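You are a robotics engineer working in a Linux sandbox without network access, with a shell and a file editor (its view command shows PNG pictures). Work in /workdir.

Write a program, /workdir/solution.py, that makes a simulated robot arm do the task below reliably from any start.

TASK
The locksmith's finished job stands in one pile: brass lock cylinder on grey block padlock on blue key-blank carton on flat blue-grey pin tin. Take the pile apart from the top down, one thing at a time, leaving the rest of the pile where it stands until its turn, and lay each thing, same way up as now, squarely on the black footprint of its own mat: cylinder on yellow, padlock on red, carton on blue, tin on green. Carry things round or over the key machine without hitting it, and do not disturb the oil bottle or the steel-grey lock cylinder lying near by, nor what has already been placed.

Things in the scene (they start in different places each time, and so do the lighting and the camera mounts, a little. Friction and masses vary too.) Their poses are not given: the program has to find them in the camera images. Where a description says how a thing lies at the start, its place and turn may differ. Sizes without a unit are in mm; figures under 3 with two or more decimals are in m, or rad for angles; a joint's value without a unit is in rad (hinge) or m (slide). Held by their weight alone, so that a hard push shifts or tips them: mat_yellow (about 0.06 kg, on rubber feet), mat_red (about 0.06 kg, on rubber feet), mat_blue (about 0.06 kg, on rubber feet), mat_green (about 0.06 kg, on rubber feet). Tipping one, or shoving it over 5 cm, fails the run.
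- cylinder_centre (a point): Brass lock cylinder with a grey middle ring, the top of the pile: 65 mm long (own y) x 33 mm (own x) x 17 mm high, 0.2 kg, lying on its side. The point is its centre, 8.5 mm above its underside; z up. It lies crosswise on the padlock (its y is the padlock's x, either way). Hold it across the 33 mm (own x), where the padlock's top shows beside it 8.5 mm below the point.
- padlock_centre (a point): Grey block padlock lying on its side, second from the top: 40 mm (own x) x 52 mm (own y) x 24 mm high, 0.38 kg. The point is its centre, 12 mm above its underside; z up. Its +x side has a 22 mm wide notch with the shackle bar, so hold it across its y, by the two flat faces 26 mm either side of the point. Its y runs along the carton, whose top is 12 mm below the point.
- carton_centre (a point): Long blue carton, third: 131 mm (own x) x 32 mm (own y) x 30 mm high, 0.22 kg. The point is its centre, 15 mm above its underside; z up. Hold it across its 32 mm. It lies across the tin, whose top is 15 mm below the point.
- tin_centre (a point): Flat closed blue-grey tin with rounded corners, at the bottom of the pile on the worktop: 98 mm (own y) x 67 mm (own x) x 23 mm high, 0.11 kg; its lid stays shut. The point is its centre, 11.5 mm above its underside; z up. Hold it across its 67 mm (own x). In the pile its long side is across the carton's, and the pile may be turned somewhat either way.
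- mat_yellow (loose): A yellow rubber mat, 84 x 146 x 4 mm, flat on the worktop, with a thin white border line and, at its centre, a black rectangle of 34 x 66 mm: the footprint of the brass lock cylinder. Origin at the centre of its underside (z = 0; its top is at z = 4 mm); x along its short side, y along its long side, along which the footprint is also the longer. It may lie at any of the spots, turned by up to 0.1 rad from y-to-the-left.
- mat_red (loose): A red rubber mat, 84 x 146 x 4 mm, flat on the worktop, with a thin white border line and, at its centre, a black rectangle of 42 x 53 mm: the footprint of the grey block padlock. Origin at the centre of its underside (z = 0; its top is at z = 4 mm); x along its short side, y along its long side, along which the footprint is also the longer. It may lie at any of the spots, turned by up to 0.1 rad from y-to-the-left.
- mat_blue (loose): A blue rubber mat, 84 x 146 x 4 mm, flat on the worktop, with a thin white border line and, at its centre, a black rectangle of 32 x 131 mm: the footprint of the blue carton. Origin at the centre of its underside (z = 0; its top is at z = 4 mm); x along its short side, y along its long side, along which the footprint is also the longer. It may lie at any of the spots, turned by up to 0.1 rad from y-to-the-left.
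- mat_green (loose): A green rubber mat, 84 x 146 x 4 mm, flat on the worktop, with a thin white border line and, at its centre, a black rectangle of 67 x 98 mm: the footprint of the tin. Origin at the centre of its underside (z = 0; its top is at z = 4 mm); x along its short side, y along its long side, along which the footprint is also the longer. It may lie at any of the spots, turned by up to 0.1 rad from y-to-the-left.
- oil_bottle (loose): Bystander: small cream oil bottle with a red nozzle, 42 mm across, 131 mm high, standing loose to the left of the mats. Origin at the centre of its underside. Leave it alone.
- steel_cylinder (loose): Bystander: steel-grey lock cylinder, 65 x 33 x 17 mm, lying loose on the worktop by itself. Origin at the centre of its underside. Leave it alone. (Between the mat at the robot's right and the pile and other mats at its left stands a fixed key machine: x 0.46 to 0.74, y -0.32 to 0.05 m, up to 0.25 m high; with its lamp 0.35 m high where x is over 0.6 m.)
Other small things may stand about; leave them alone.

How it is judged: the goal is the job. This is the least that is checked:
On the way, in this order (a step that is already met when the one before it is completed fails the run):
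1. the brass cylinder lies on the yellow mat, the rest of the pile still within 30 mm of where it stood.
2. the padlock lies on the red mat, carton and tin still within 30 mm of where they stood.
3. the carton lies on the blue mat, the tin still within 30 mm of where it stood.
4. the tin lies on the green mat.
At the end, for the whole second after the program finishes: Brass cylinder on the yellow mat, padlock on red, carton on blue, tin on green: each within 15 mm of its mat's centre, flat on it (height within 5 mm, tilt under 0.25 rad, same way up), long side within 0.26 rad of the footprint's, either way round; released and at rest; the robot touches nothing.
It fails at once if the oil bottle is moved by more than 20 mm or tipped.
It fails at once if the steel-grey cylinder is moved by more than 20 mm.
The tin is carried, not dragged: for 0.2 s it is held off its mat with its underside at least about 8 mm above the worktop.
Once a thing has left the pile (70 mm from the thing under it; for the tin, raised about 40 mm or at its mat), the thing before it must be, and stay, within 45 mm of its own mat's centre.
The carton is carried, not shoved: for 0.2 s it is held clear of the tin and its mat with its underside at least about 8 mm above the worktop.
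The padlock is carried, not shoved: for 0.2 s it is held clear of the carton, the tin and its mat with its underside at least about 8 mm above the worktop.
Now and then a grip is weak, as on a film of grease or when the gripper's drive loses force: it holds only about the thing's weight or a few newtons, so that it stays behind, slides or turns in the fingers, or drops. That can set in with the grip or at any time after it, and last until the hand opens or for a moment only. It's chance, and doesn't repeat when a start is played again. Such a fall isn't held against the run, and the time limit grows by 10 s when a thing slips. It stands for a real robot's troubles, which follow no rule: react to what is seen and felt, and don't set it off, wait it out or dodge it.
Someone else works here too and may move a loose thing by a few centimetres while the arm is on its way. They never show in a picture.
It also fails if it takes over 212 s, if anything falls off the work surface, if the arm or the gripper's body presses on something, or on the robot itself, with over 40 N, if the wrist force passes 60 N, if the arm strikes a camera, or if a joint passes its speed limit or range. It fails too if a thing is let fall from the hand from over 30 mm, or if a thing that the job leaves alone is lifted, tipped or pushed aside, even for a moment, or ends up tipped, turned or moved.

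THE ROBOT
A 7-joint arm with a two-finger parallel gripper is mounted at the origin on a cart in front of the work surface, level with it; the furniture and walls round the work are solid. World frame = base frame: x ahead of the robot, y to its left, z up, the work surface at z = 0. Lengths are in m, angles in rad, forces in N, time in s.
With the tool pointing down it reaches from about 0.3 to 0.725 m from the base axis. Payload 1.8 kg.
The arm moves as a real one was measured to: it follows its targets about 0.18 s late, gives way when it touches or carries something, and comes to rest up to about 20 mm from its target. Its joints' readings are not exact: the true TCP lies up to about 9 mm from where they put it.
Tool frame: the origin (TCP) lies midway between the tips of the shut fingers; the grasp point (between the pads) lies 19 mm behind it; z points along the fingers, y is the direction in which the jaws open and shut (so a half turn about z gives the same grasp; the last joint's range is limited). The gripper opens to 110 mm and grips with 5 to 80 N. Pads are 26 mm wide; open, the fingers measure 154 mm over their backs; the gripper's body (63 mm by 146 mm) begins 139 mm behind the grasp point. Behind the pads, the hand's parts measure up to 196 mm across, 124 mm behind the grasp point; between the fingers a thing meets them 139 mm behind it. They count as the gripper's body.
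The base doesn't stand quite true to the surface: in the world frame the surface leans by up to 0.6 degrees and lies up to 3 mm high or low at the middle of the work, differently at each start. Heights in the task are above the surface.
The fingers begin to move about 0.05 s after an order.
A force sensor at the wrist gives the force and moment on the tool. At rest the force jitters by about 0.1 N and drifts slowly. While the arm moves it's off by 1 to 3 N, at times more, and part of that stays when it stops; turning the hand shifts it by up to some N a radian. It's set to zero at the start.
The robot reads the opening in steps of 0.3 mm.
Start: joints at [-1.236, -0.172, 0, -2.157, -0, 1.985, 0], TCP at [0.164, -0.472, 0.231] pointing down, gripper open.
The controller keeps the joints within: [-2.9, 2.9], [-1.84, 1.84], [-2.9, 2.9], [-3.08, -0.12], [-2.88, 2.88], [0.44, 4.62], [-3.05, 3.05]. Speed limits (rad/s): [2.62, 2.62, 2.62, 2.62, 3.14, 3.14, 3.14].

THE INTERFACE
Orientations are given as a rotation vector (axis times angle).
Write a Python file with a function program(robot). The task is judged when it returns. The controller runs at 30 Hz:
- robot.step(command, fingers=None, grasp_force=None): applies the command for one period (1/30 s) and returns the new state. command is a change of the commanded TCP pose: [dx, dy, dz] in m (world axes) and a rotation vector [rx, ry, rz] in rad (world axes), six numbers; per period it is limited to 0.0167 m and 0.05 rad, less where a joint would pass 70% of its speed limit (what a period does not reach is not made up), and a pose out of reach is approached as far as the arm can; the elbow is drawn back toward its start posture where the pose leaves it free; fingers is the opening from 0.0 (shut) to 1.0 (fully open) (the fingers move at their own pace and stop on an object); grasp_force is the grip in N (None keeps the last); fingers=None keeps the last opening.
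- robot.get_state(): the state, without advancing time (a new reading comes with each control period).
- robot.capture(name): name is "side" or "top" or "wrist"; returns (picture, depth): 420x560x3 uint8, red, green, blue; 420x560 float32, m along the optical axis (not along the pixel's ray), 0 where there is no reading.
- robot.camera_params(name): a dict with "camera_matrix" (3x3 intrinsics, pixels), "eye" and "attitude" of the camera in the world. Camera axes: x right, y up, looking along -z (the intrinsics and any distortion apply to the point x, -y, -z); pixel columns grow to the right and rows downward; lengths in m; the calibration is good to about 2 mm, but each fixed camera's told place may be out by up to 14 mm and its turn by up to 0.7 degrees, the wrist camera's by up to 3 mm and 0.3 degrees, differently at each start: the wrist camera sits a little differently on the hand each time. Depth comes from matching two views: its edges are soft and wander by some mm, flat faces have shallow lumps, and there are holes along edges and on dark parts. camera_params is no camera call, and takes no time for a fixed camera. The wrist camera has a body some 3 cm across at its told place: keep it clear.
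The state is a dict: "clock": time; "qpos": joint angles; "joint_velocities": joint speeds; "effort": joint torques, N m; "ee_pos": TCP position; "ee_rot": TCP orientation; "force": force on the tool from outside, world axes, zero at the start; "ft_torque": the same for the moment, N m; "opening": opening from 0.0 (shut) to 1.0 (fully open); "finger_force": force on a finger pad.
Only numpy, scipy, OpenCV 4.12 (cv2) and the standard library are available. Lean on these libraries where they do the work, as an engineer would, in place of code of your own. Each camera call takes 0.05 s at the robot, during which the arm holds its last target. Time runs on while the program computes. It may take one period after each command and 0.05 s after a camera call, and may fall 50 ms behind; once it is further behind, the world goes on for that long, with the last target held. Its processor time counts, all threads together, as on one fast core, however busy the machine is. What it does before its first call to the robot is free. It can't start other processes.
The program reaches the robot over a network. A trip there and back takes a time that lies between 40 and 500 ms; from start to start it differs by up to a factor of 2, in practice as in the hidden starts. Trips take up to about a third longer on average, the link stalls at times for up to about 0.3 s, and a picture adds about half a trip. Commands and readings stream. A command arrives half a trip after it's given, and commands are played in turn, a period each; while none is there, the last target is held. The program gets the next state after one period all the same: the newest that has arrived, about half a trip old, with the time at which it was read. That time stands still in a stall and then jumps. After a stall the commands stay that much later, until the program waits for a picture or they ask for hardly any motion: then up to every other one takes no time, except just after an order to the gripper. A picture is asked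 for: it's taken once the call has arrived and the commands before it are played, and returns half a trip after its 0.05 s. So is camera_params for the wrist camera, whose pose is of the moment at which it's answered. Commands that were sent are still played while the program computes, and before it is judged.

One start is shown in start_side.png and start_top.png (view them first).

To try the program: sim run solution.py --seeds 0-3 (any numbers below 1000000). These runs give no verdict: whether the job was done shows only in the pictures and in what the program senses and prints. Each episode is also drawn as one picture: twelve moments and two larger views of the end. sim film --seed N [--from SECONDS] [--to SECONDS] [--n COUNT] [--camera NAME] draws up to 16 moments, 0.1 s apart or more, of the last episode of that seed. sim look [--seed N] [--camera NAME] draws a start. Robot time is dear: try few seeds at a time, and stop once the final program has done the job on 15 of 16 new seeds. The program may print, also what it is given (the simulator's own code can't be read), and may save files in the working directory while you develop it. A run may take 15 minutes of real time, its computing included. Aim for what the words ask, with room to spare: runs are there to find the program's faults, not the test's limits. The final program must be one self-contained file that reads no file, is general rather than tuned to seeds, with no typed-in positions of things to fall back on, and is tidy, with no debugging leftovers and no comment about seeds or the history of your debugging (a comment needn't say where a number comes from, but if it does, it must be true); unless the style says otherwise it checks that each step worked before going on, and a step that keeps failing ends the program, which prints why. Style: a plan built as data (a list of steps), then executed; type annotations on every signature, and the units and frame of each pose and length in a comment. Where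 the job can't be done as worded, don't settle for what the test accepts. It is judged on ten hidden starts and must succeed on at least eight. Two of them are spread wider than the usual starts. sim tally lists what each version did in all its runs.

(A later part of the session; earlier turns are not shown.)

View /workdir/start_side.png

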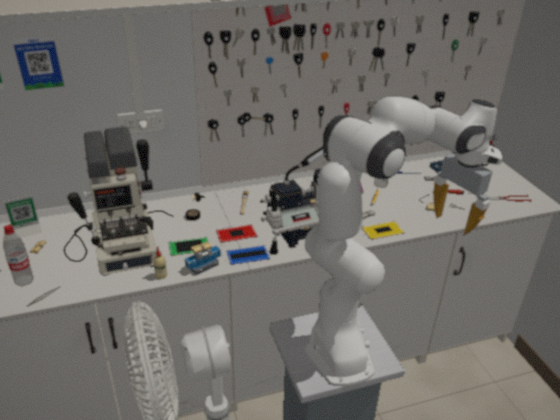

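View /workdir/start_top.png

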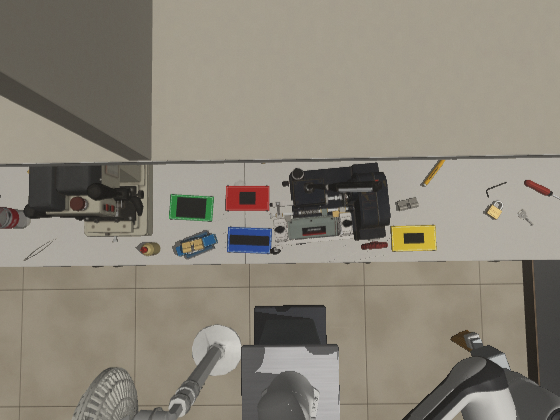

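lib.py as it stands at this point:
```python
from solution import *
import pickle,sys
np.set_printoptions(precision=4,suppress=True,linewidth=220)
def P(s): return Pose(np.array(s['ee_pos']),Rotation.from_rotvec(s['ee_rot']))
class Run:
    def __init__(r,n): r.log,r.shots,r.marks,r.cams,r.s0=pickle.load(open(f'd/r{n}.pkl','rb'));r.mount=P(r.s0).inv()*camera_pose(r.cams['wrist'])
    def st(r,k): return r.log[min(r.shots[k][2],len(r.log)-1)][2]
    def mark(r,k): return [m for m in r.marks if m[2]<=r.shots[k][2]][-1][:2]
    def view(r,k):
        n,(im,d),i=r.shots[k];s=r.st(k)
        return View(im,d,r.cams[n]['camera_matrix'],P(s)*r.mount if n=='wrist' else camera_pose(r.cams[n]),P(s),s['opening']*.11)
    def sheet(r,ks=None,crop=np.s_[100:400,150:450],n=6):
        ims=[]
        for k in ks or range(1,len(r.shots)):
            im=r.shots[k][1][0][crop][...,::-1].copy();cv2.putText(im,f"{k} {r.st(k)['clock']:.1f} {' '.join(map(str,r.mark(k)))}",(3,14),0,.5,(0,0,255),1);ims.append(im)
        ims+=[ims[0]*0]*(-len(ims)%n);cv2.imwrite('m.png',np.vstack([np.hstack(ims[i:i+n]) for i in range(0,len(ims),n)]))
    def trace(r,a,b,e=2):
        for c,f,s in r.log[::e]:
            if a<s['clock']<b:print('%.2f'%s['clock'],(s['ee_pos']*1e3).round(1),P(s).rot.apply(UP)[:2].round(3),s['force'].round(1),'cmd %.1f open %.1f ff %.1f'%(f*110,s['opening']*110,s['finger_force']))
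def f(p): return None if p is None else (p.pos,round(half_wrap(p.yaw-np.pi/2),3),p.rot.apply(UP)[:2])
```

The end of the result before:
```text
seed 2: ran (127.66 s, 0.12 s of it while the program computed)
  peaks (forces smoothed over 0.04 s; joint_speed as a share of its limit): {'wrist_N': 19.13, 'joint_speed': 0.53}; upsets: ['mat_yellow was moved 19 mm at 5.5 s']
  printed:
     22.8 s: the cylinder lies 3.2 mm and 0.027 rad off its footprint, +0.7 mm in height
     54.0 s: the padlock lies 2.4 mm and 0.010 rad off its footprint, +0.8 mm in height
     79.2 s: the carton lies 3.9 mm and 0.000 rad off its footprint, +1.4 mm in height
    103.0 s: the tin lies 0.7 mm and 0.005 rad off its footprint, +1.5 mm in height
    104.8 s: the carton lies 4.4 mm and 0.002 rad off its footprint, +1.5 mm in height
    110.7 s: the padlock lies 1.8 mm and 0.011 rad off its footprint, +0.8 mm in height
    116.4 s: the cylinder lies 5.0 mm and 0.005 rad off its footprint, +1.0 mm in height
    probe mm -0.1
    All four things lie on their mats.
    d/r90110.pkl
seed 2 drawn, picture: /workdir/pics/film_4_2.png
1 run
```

```bash
cd /workdir; cat >> lib.py <<'E'
def summary(r):
    for (a,t,i),(_,_,j) in zip(r.marks,r.marks[1:]+[(0,0,len(r.log))]):
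        if j>i:
            F=np.array([s['force'] for _,_,s in r.log[i:j]]);s=r.log[j-1][2]
            print(f"{a:8} {t} {r.log[i][2]['clock']:.1f} +{s['clock']-r.log[i][2]['clock']:.1f} Fmax {np.linalg.norm(F,axis=1).max():.1f} open {s['opening']*110:.1f} ff {s['finger_force']:.0f}")
TH={t.name:t for t in THINGS}
def inhand(r):
    for k in range(1,len(r.shots)):
        a,t=r.mark(k)
        if a in('lift','align','carry','lay'):
            v=r.view(k);p=find_thing(v,TH[t],v.hand.pos,.04)
            print(k,a,t,p and ((v.hand.inv()*p).pos*1e3).round(1),p and (round(half_wrap((v.hand.inv()*p).yaw),3),(v.hand.inv()*p).rot.apply(UP)[:2].round(2)))
E
python3 -c "
from lib import *
r=Run(90110);r.sheet();summary(r);inhand(r)
t=[r.log[i][2]['clock'] for a,n,i in r.marks if a=='lay'];r.trace(t[2],t[2]+4.5,3)"
```

View /workdir/m.png

View /workdir/pics/film_4_2.png

```text
locate   cylinder 0.3 +6.5 Fmax 3.4 open 73.0 ff 0
grasp    cylinder 6.9 +4.8 Fmax 1.7 open 29.6 ff 18
lift     cylinder 11.7 +1.7 Fmax 3.4 open 29.6 ff 18
carry    cylinder 13.5 +1.9 Fmax 4.1 open 29.6 ff 18
align    cylinder 15.5 +2.9 Fmax 4.0 open 29.6 ff 18
lay      cylinder 18.4 +2.0 Fmax 6.0 open 42.8 ff 0
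check    cylinder 20.4 +2.4 Fmax 3.7 open 73.0 ff 0
locate   padlock 22.8 +4.1 Fmax 2.6 open 92.0 ff 0
grasp    padlock 27.0 +4.6 Fmax 1.6 open 49.8 ff 30
lift     padlock 31.6 +1.9 Fmax 4.7 open 49.8 ff 30
carry    padlock 33.5 +4.4 Fmax 6.6 open 49.8 ff 30
align    padlock 38.0 +9.6 Fmax 6.4 open 49.8 ff 30
lay      padlock 47.6 +4.1 Fmax 12.4 open 67.5 ff 3
check    padlock 51.7 +2.3 Fmax 8.5 open 92.0 ff 0
locate   carton 54.1 +5.8 Fmax 3.9 open 72.1 ff 0
grasp    carton 59.9 +5.4 Fmax 2.4 open 29.0 ff 30
lift     carton 65.3 +1.8 Fmax 3.3 open 29.0 ff 30
carry    carton 67.2 +1.4 Fmax 4.5 open 29.0 ff 30
align    carton 68.8 +2.6 Fmax 3.6 open 29.0 ff 30
lay      carton 71.4 +5.5 Fmax 25.4 open 46.8 ff 5
check    carton 77.0 +2.2 Fmax 11.2 open 72.1 ff 0
locate   tin 79.2 +1.7 Fmax 2.9 open 107.0 ff 0
grasp    tin 80.9 +5.2 Fmax 2.5 open 63.9 ff 25
lift     tin 86.1 +1.8 Fmax 2.1 open 63.9 ff 25
carry    tin 88.0 +1.6 Fmax 4.0 open 63.9 ff 25
align    tin 89.6 +6.6 Fmax 2.8 open 63.9 ff 25
lay      tin 96.3 +4.9 Fmax 16.3 open 81.6 ff 6
check    tin 101.2 +1.8 Fmax 14.0 open 107.0 ff 0
check    carton 103.0 +1.8 Fmax 4.1 open 72.1 ff 0
check    padlock 104.8 +5.8 Fmax 4.3 open 92.0 ff 0
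check    cylinder 110.7 +5.7 Fmax 4.6 open 73.0 ff 0
withdraw None 116.5 +9.7 Fmax 7.8 open 10.1 ff 0
3 lift cylinder [  2.1   0.6 -10.6] (-0.002, array([0.01, 0.3 ]))
4 align cylinder [  1.9   1.2 -10.5] (-0.02, array([0.01, 0.3 ]))
5 align cylinder [  1.3   0.5 -10.6] (0.022, array([0.01, 0.3 ]))
9 lift padlock [  1.9   0.1 -21.5] (-1.554, array([-0.01, -0.01]))
10 align padlock [ -1.1   4.1 -21.4] (-1.565, array([-0.01, -0.01]))
11 align padlock [ -0.9   0.  -21.4] (-1.559, array([-0.01, -0.01]))
12 align padlock [ -1.2   5.2 -21.4] (1.561, array([-0.01, -0.01]))
13 align padlock None None
14 align padlock [ -1.3   5.3 -21.4] (-1.563, array([-0.01, -0.01]))
18 lift carton [  1.9   0.4 -27.7] (0.002, array([ 0.  , -0.01]))
19 align carton [  1.8   0.3 -27.7] (0.001, array([ 0.  , -0.01]))
20 align carton [  2.    0.3 -27.7] (0.005, array([ 0.  , -0.01]))
24 lift tin [  2.9   0.1 -20.7] (-0.011, array([ 0.  , -0.02]))
25 align tin [  2.9  -0.  -20.6] (-0.012, array([ 0.  , -0.02]))
26 align tin [  2.8   0.1 -20.6] (-0.008, array([ 0.  , -0.02]))
27 align tin [  2.7  -0.1 -20.6] (-0.008, array([ 0.  , -0.02]))
28 align tin [  2.7   0.1 -20.6] (-0.005, array([ 0.  , -0.02]))
71.47 [647.1  85.   24. ] [-0.002 -0.019] [-0.6  0.8 -2.1] cmd 0.0 open 29.0 ff 30.0
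71.58 [647.4  84.2  23.8] [-0.001 -0.019] [-0.5  0.5 -2.2] cmd 0.0 open 29.0 ff 30.0
71.68 [647.5  83.1  23.2] [-0.    -0.018] [-0.6  0.7 -1.6] cmd 0.0 open 29.0 ff 30.0
71.78 [647.5  82.1  21.7] [ 0.001 -0.018] [-0.4  0.7 -1.8] cmd 0.0 open 29.0 ff 30.0
71.88 [647.3  81.6  19.3] [ 0.001 -0.018] [-0.8  0.5 -2.1] cmd 0.0 open 29.0 ff 30.0
71.98 [647.1  81.5  16.3] [ 0.001 -0.018] [-0.3  1.2 -2.1] cmd 0.0 open 29.0 ff 30.0
72.08 [647.1  81.6  13.2] [ 0.001 -0.018] [-0.2  0.  -2.2] cmd 0.0 open 29.0 ff 30.0
72.18 [647.   82.1  10.5] [ 0.    -0.018] [-0.3 -0.3 -1.8] cmd 0.0 open 29.0 ff 30.0
72.28 [646.8  83.    8.9] [-0.    -0.018] [-0.2  0.3 -1.6] cmd 0.0 open 29.0 ff 30.0
72.38 [646.9  83.7   8.7] [ 0.    -0.017] [-0.   0.6 -0.6] cmd 0.0 open 29.0 ff 30.0
72.47 [647.1  84.2   8.8] [ 0.001 -0.016] [-0.3  0.7 -1.8] cmd 0.0 open 29.0 ff 30.0
72.58 [647.2  84.8   8.8] [ 0.001 -0.015] [-0.6  0.9 -2.5] cmd 0.0 open 29.0 ff 30.0
72.68 [647.2  85.2   8.8] [ 0.001 -0.014] [-0.4  0.7 -2.1] cmd 0.0 open 29.0 ff 30.0
72.78 [647.2  85.5   8.6] [ 0.001 -0.011] [-0.7  0.2 -2. ] cmd 0.0 open 29.0 ff 30.0
72.88 [647.1  85.7   8.2] [ 0.001 -0.01 ] [-1.1  0.2 -1.7] cmd 0.0 open 29.0 ff 30.0
72.98 [647.1  85.7   8. ] [ 0.    -0.008] [-0.8 -0.1 -0.6] cmd 0.0 open 29.0 ff 30.0
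73.08 [647.1  85.7   8. ] [ 0.    -0.007] [-0.8  0.1 -0.5] cmd 0.0 open 29.0 ff 30.0
73.18 [647.1  85.7   7.9] [ 0.    -0.007] [-1.   0.1  0. ] cmd 0.0 open 29.0 ff 30.0
73.28 [647.1  85.7   7.9] [ 0.    -0.007] [-1.2 -0.2  0.5] cmd 0.0 open 29.0 ff 30.0
73.38 [647.1  85.7   7.9] [ 0.    -0.007] [-1.3 -0.2  0.9] cmd 0.0 open 29.0 ff 30.0
73.48 [647.1  85.7   7.9] [ 0.    -0.007] [-1.5 -0.4  1.5] cmd 0.0 open 29.0 ff 30.0
73.58 [647.1  85.7   7.9] [ 0.    -0.007] [-1.6 -0.4  1.7] cmd 0.0 open 29.0 ff 30.0
73.67 [647.1  85.7   7.9] [ 0.    -0.007] [-1.7 -0.4  2.1] cmd 0.0 open 29.0 ff 30.0
73.78 [647.1  85.7   7.9] [ 0.    -0.007] [-1.7 -0.6  2.4] cmd 0.0 open 29.0 ff 30.0
73.88 [647.1  85.8   7.8] [ 0.    -0.007] [-1.9 -0.5  2.9] cmd 0.0 open 29.0 ff 30.0
73.97 [647.1  85.8   7.8] [ 0.    -0.007] [-2.1 -0.6  3.3] cmd 0.0 open 29.0 ff 30.0
74.08 [647.1  85.8   7.8] [ 0.    -0.007] [-2.1 -0.6  3.7] cmd 0.0 open 29.0 ff 30.0
74.18 [647.1  85.8   7.8] [ 0.    -0.007] [-2.3 -0.7  4.2] cmd 0.0 open 29.0 ff 30.0
74.28 [647.1  85.8   7.8] [ 0.    -0.007] [-2.4 -0.7  4.6] cmd 0.0 open 29.0 ff 30.0
74.38 [647.1  85.8   7.8] [ 0.    -0.007] [-2.6 -0.8  5.1] cmd 0.0 open 29.0 ff 30.0
74.48 [647.1  85.8   7.7] [ 0.    -0.007] [-2.7 -1.   5.5] cmd 0.0 open 29.0 ff 30.0
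74.58 [647.1  85.8   7.7] [ 0.    -0.007] [-2.9 -1.   5.9] cmd 0.0 open 29.0 ff 30.0
74.67 [647.   85.8   7.7] [ 0.    -0.007] [-3.  -1.   6.4] cmd 0.0 open 29.0 ff 30.0
74.78 [647.   85.8   7.7] [ 0.    -0.007] [-3.  -1.   6.7] cmd 0.0 open 29.0 ff 30.0
74.88 [647.   85.8   7.7] [-0.    -0.007] [-3.1 -1.   7. ] cmd 0.0 open 29.0 ff 30.0
74.98 [647.   85.8   7.6] [-0.    -0.007] [-3.3 -1.2  7.6] cmd 0.0 open 29.0 ff 30.0
75.08 [647.   85.8   7.6] [-0.    -0.007] [-3.4 -1.2  7.9] cmd 0.0 open 29.0 ff 30.0
75.17 [647.   85.8   7.6] [-0.    -0.007] [-3.4 -1.4  8.1] cmd 0.0 open 29.0 ff 30.0
75.28 [647.   85.8   7.6] [-0.    -0.007] [-3.6 -1.4  8.8] cmd 0.0 open 29.0 ff 30.0
75.38 [647.   85.8   7.6] [-0.    -0.007] [-3.7 -1.4  9. ] cmd 0.0 open 29.0 ff 30.0
75.48 [647.   85.8   7.6] [-0.    -0.007] [-3.9 -1.5  9.4] cmd 0.0 open 29.0 ff 30.0
75.58 [647.   85.8   7.5] [-0.    -0.007] [-4.1 -1.6  9.8] cmd 0.0 open 29.0 ff 30.0
75.68 [647.   85.8   7.5] [-0.    -0.007] [-4.1 -1.6 10.3] cmd 0.0 open 29.0 ff 30.0
75.78 [647.   85.8   7.5] [-0.    -0.007] [-4.4 -1.8 10.7] cmd 0.0 open 29.0 ff 30.0
75.88 [647.   85.8   7.5] [-0.    -0.007] [-4.3 -1.7 11.1] cmd 0.0 open 29.0 ff 30.0
```

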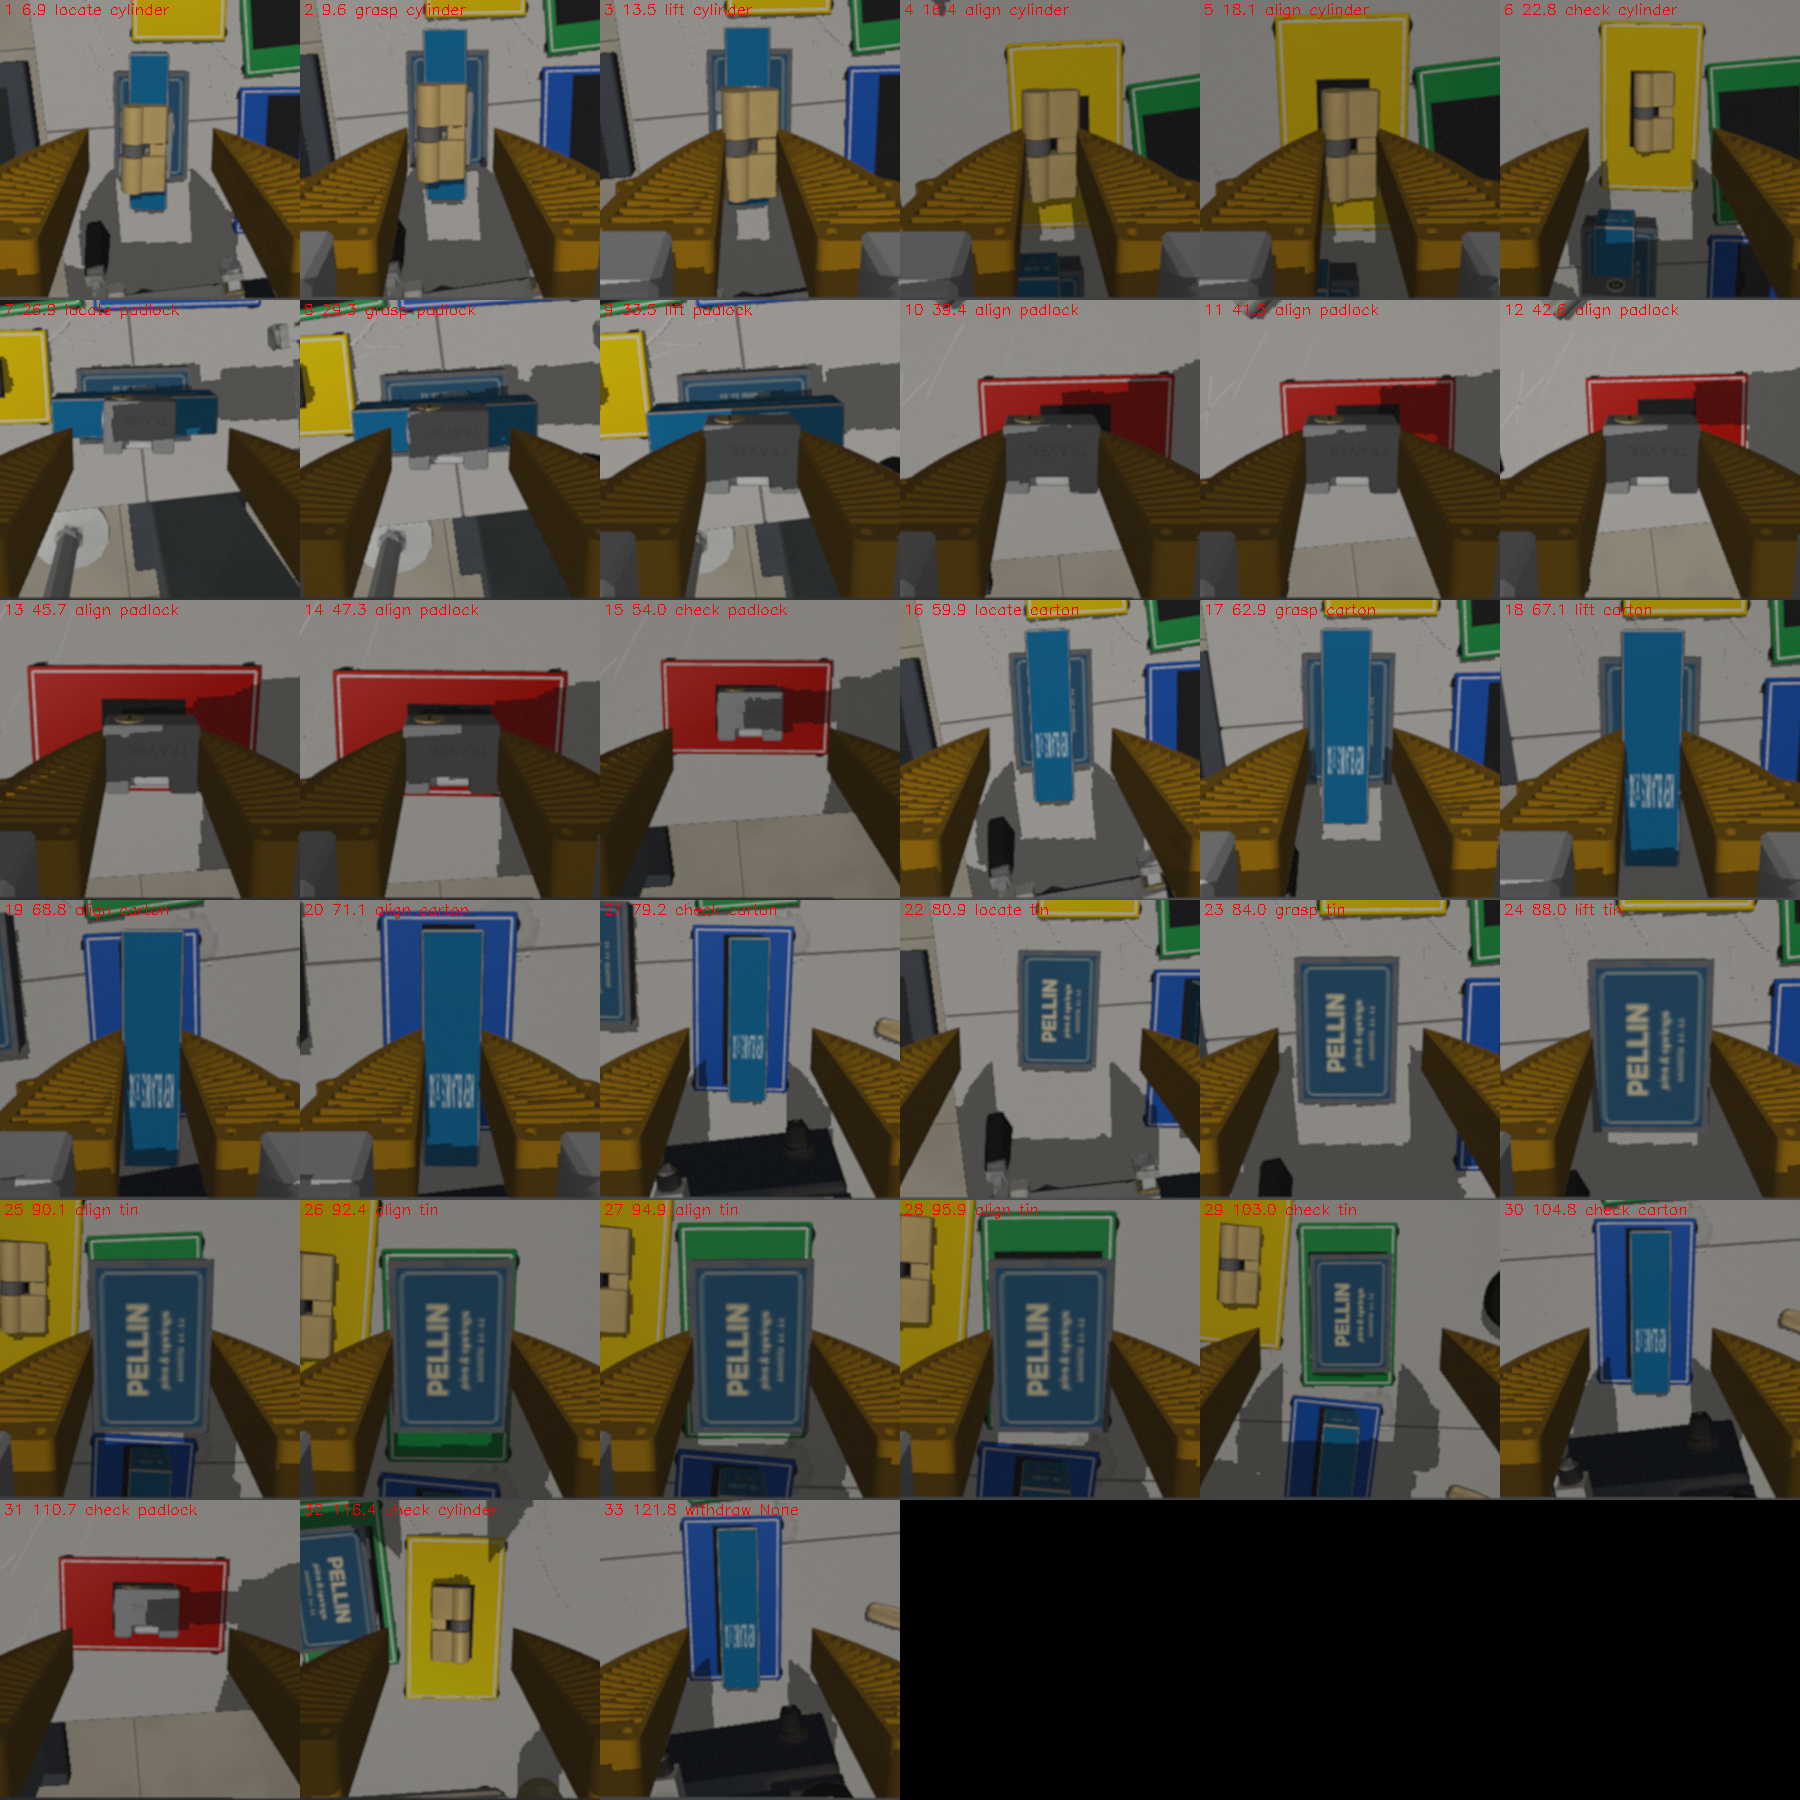

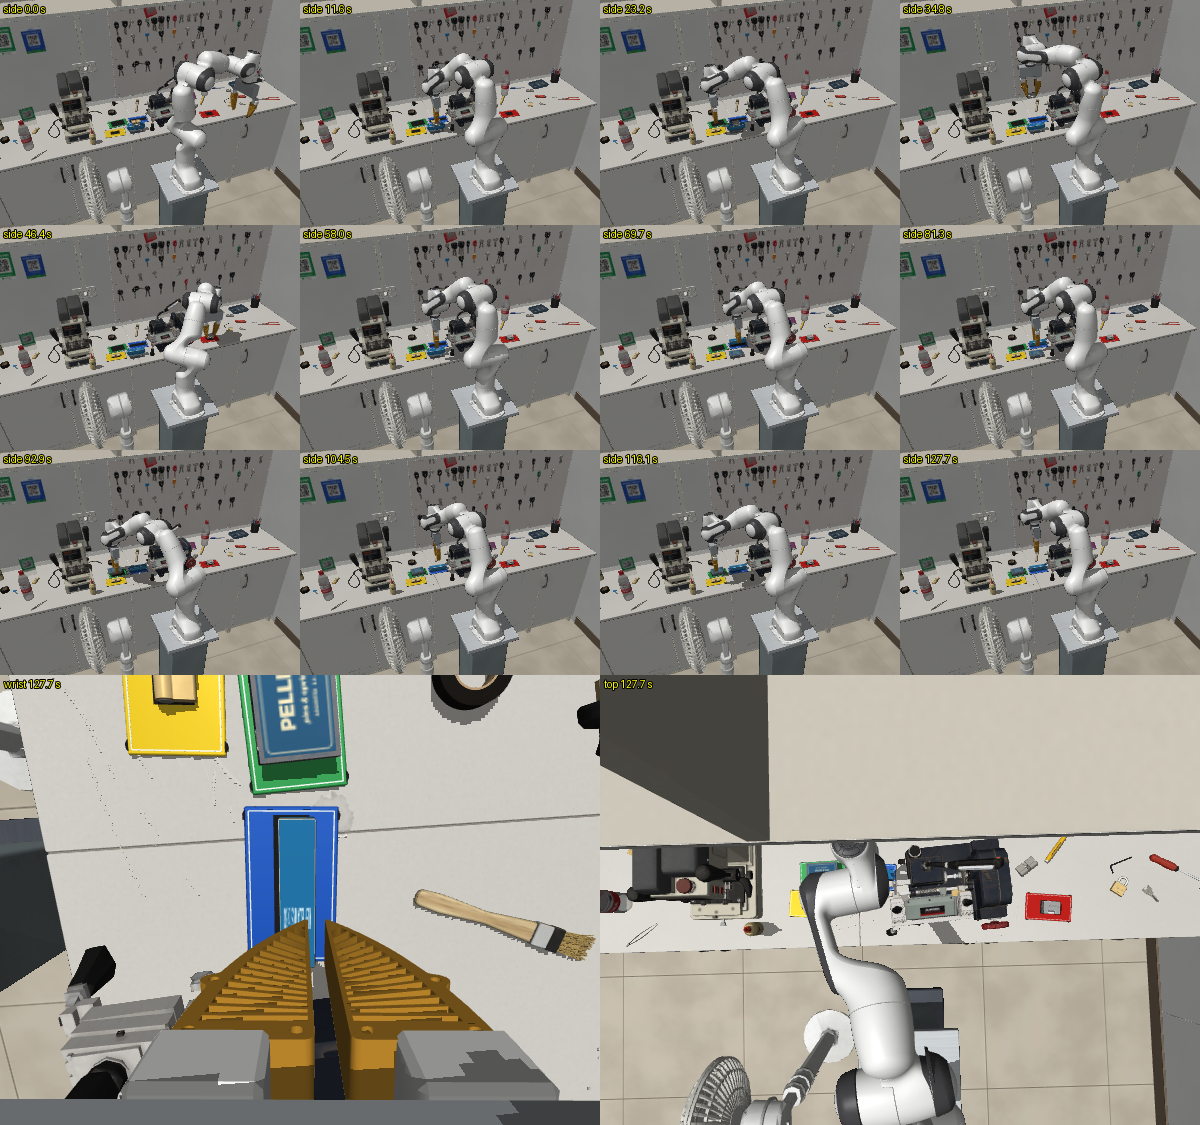

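```bash
cd /workdir; for s in $(seq 10 57); do sim look --seed $s --camera top; done | awk '{print $2}' > looks.txt; python3 -c "
import cv2,numpy as np
c=[]
for k,l in enumerate(open('looks.txt')):
    i=cv2.resize(cv2.imread(l.strip())[160:270,125:465],None,fx=1.4,fy=1.4,interpolation=cv2.INTER_CUBIC);cv2.putText(i,str(k+10),(280,145),0,.6,(0,0,255),2);c.append(i)
cv2.imwrite('m.png',np.vstack([np.hstack(c[i:i+4]) for i in range(0,48,4)]))"
```

View /workdir/m.png

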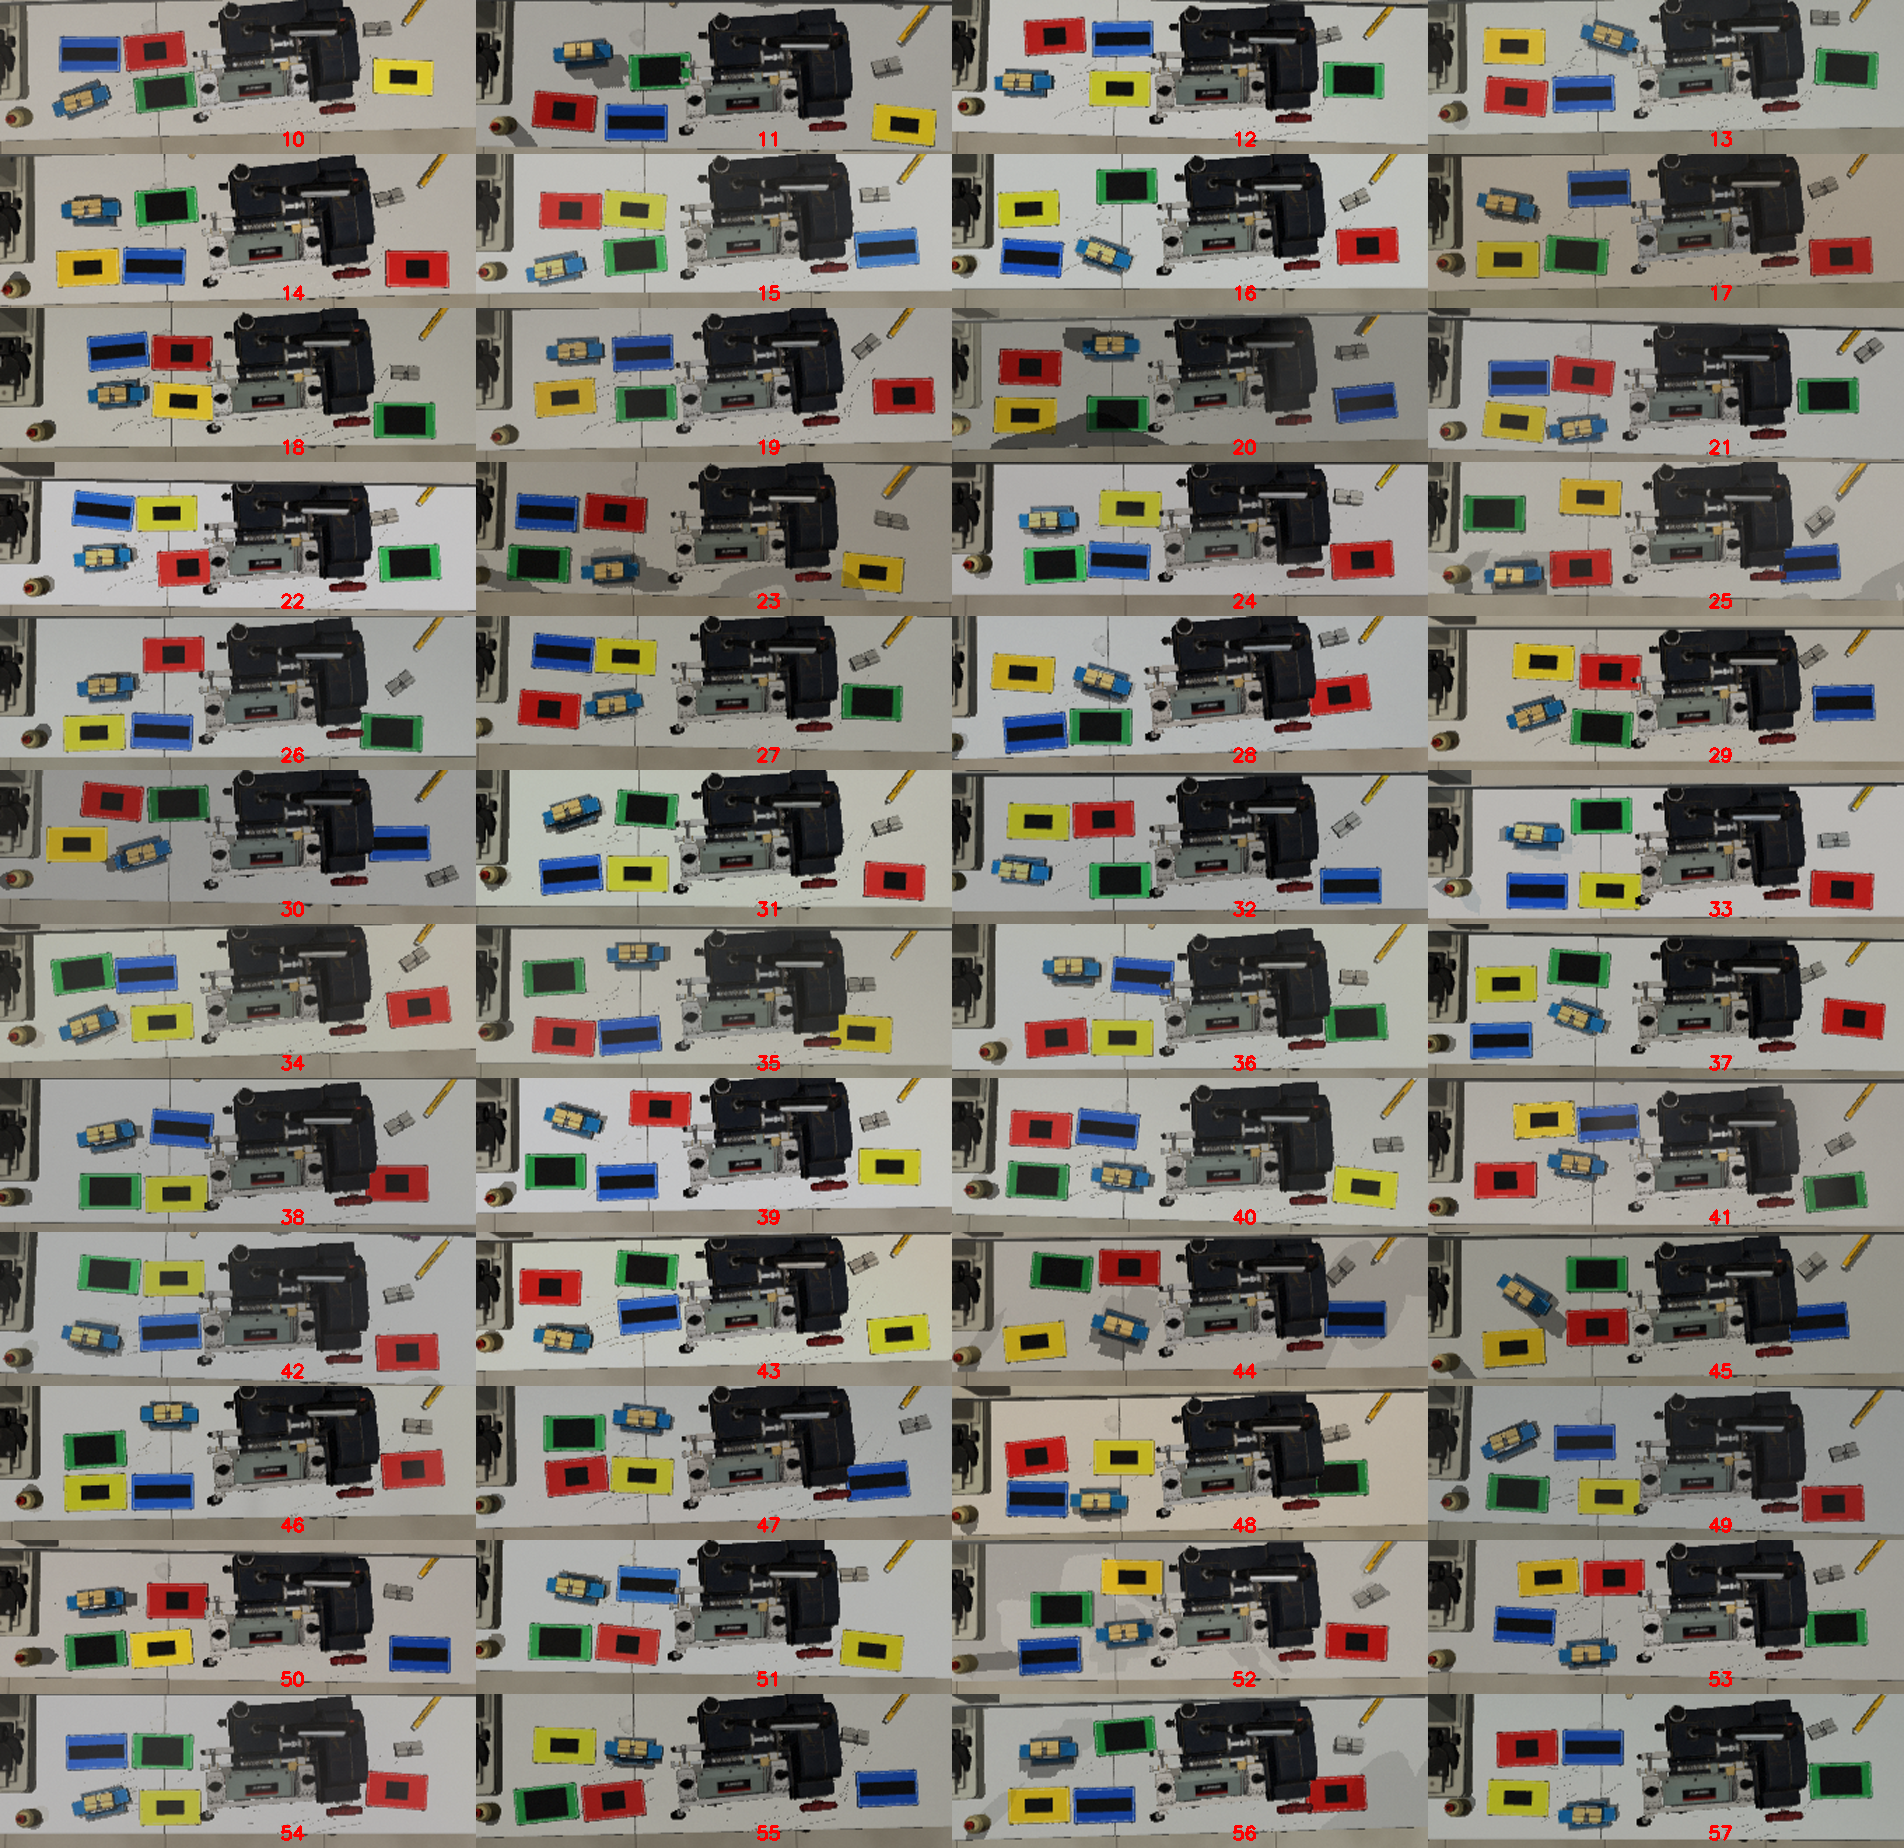

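```bash
cd /workdir; python3 -c "
from lib import *
r=Run(90110);o=[]
for k in (4,10,11,19,25,26):
  view=r.view(k);thing=TH[r.mark(k)[1]]
  hidden = morph(view.on_hand | (view.valid & (view.height > 0.012)), cv2.MORPH_DILATE, 9)
  raw=view.coloured(*MAT_HUES[thing.mat], 110) & ~hidden
  paint = morph(morph(raw, cv2.MORPH_OPEN, 2), cv2.MORPH_CLOSE, 7)
  e=rim(paint) & ~morph(hidden, cv2.MORPH_DILATE, 7)
  im=r.shots[k][1][0][...,::-1].copy();im[hidden]//=2;im[e]=(255,0,255);o.append(cv2.resize(im[90:370,160:440],None,fx=2,fy=2,interpolation=0))
  print(k,e.sum(),np.median(view.hsv[raw],axis=0))
cv2.imwrite('m.png',np.vstack([np.hstack(o[:3]),np.hstack(o[3:])]))"
```

View /workdir/m.png

```text
4 364 [ 26. 237. 195.]
10 362 [  1. 208.  90.]
11 296 [  1. 207. 118.]
19 237 [110. 204. 174.]
25 148 [ 70. 184. 135.]
26 189 [ 69. 190.  74.]
```

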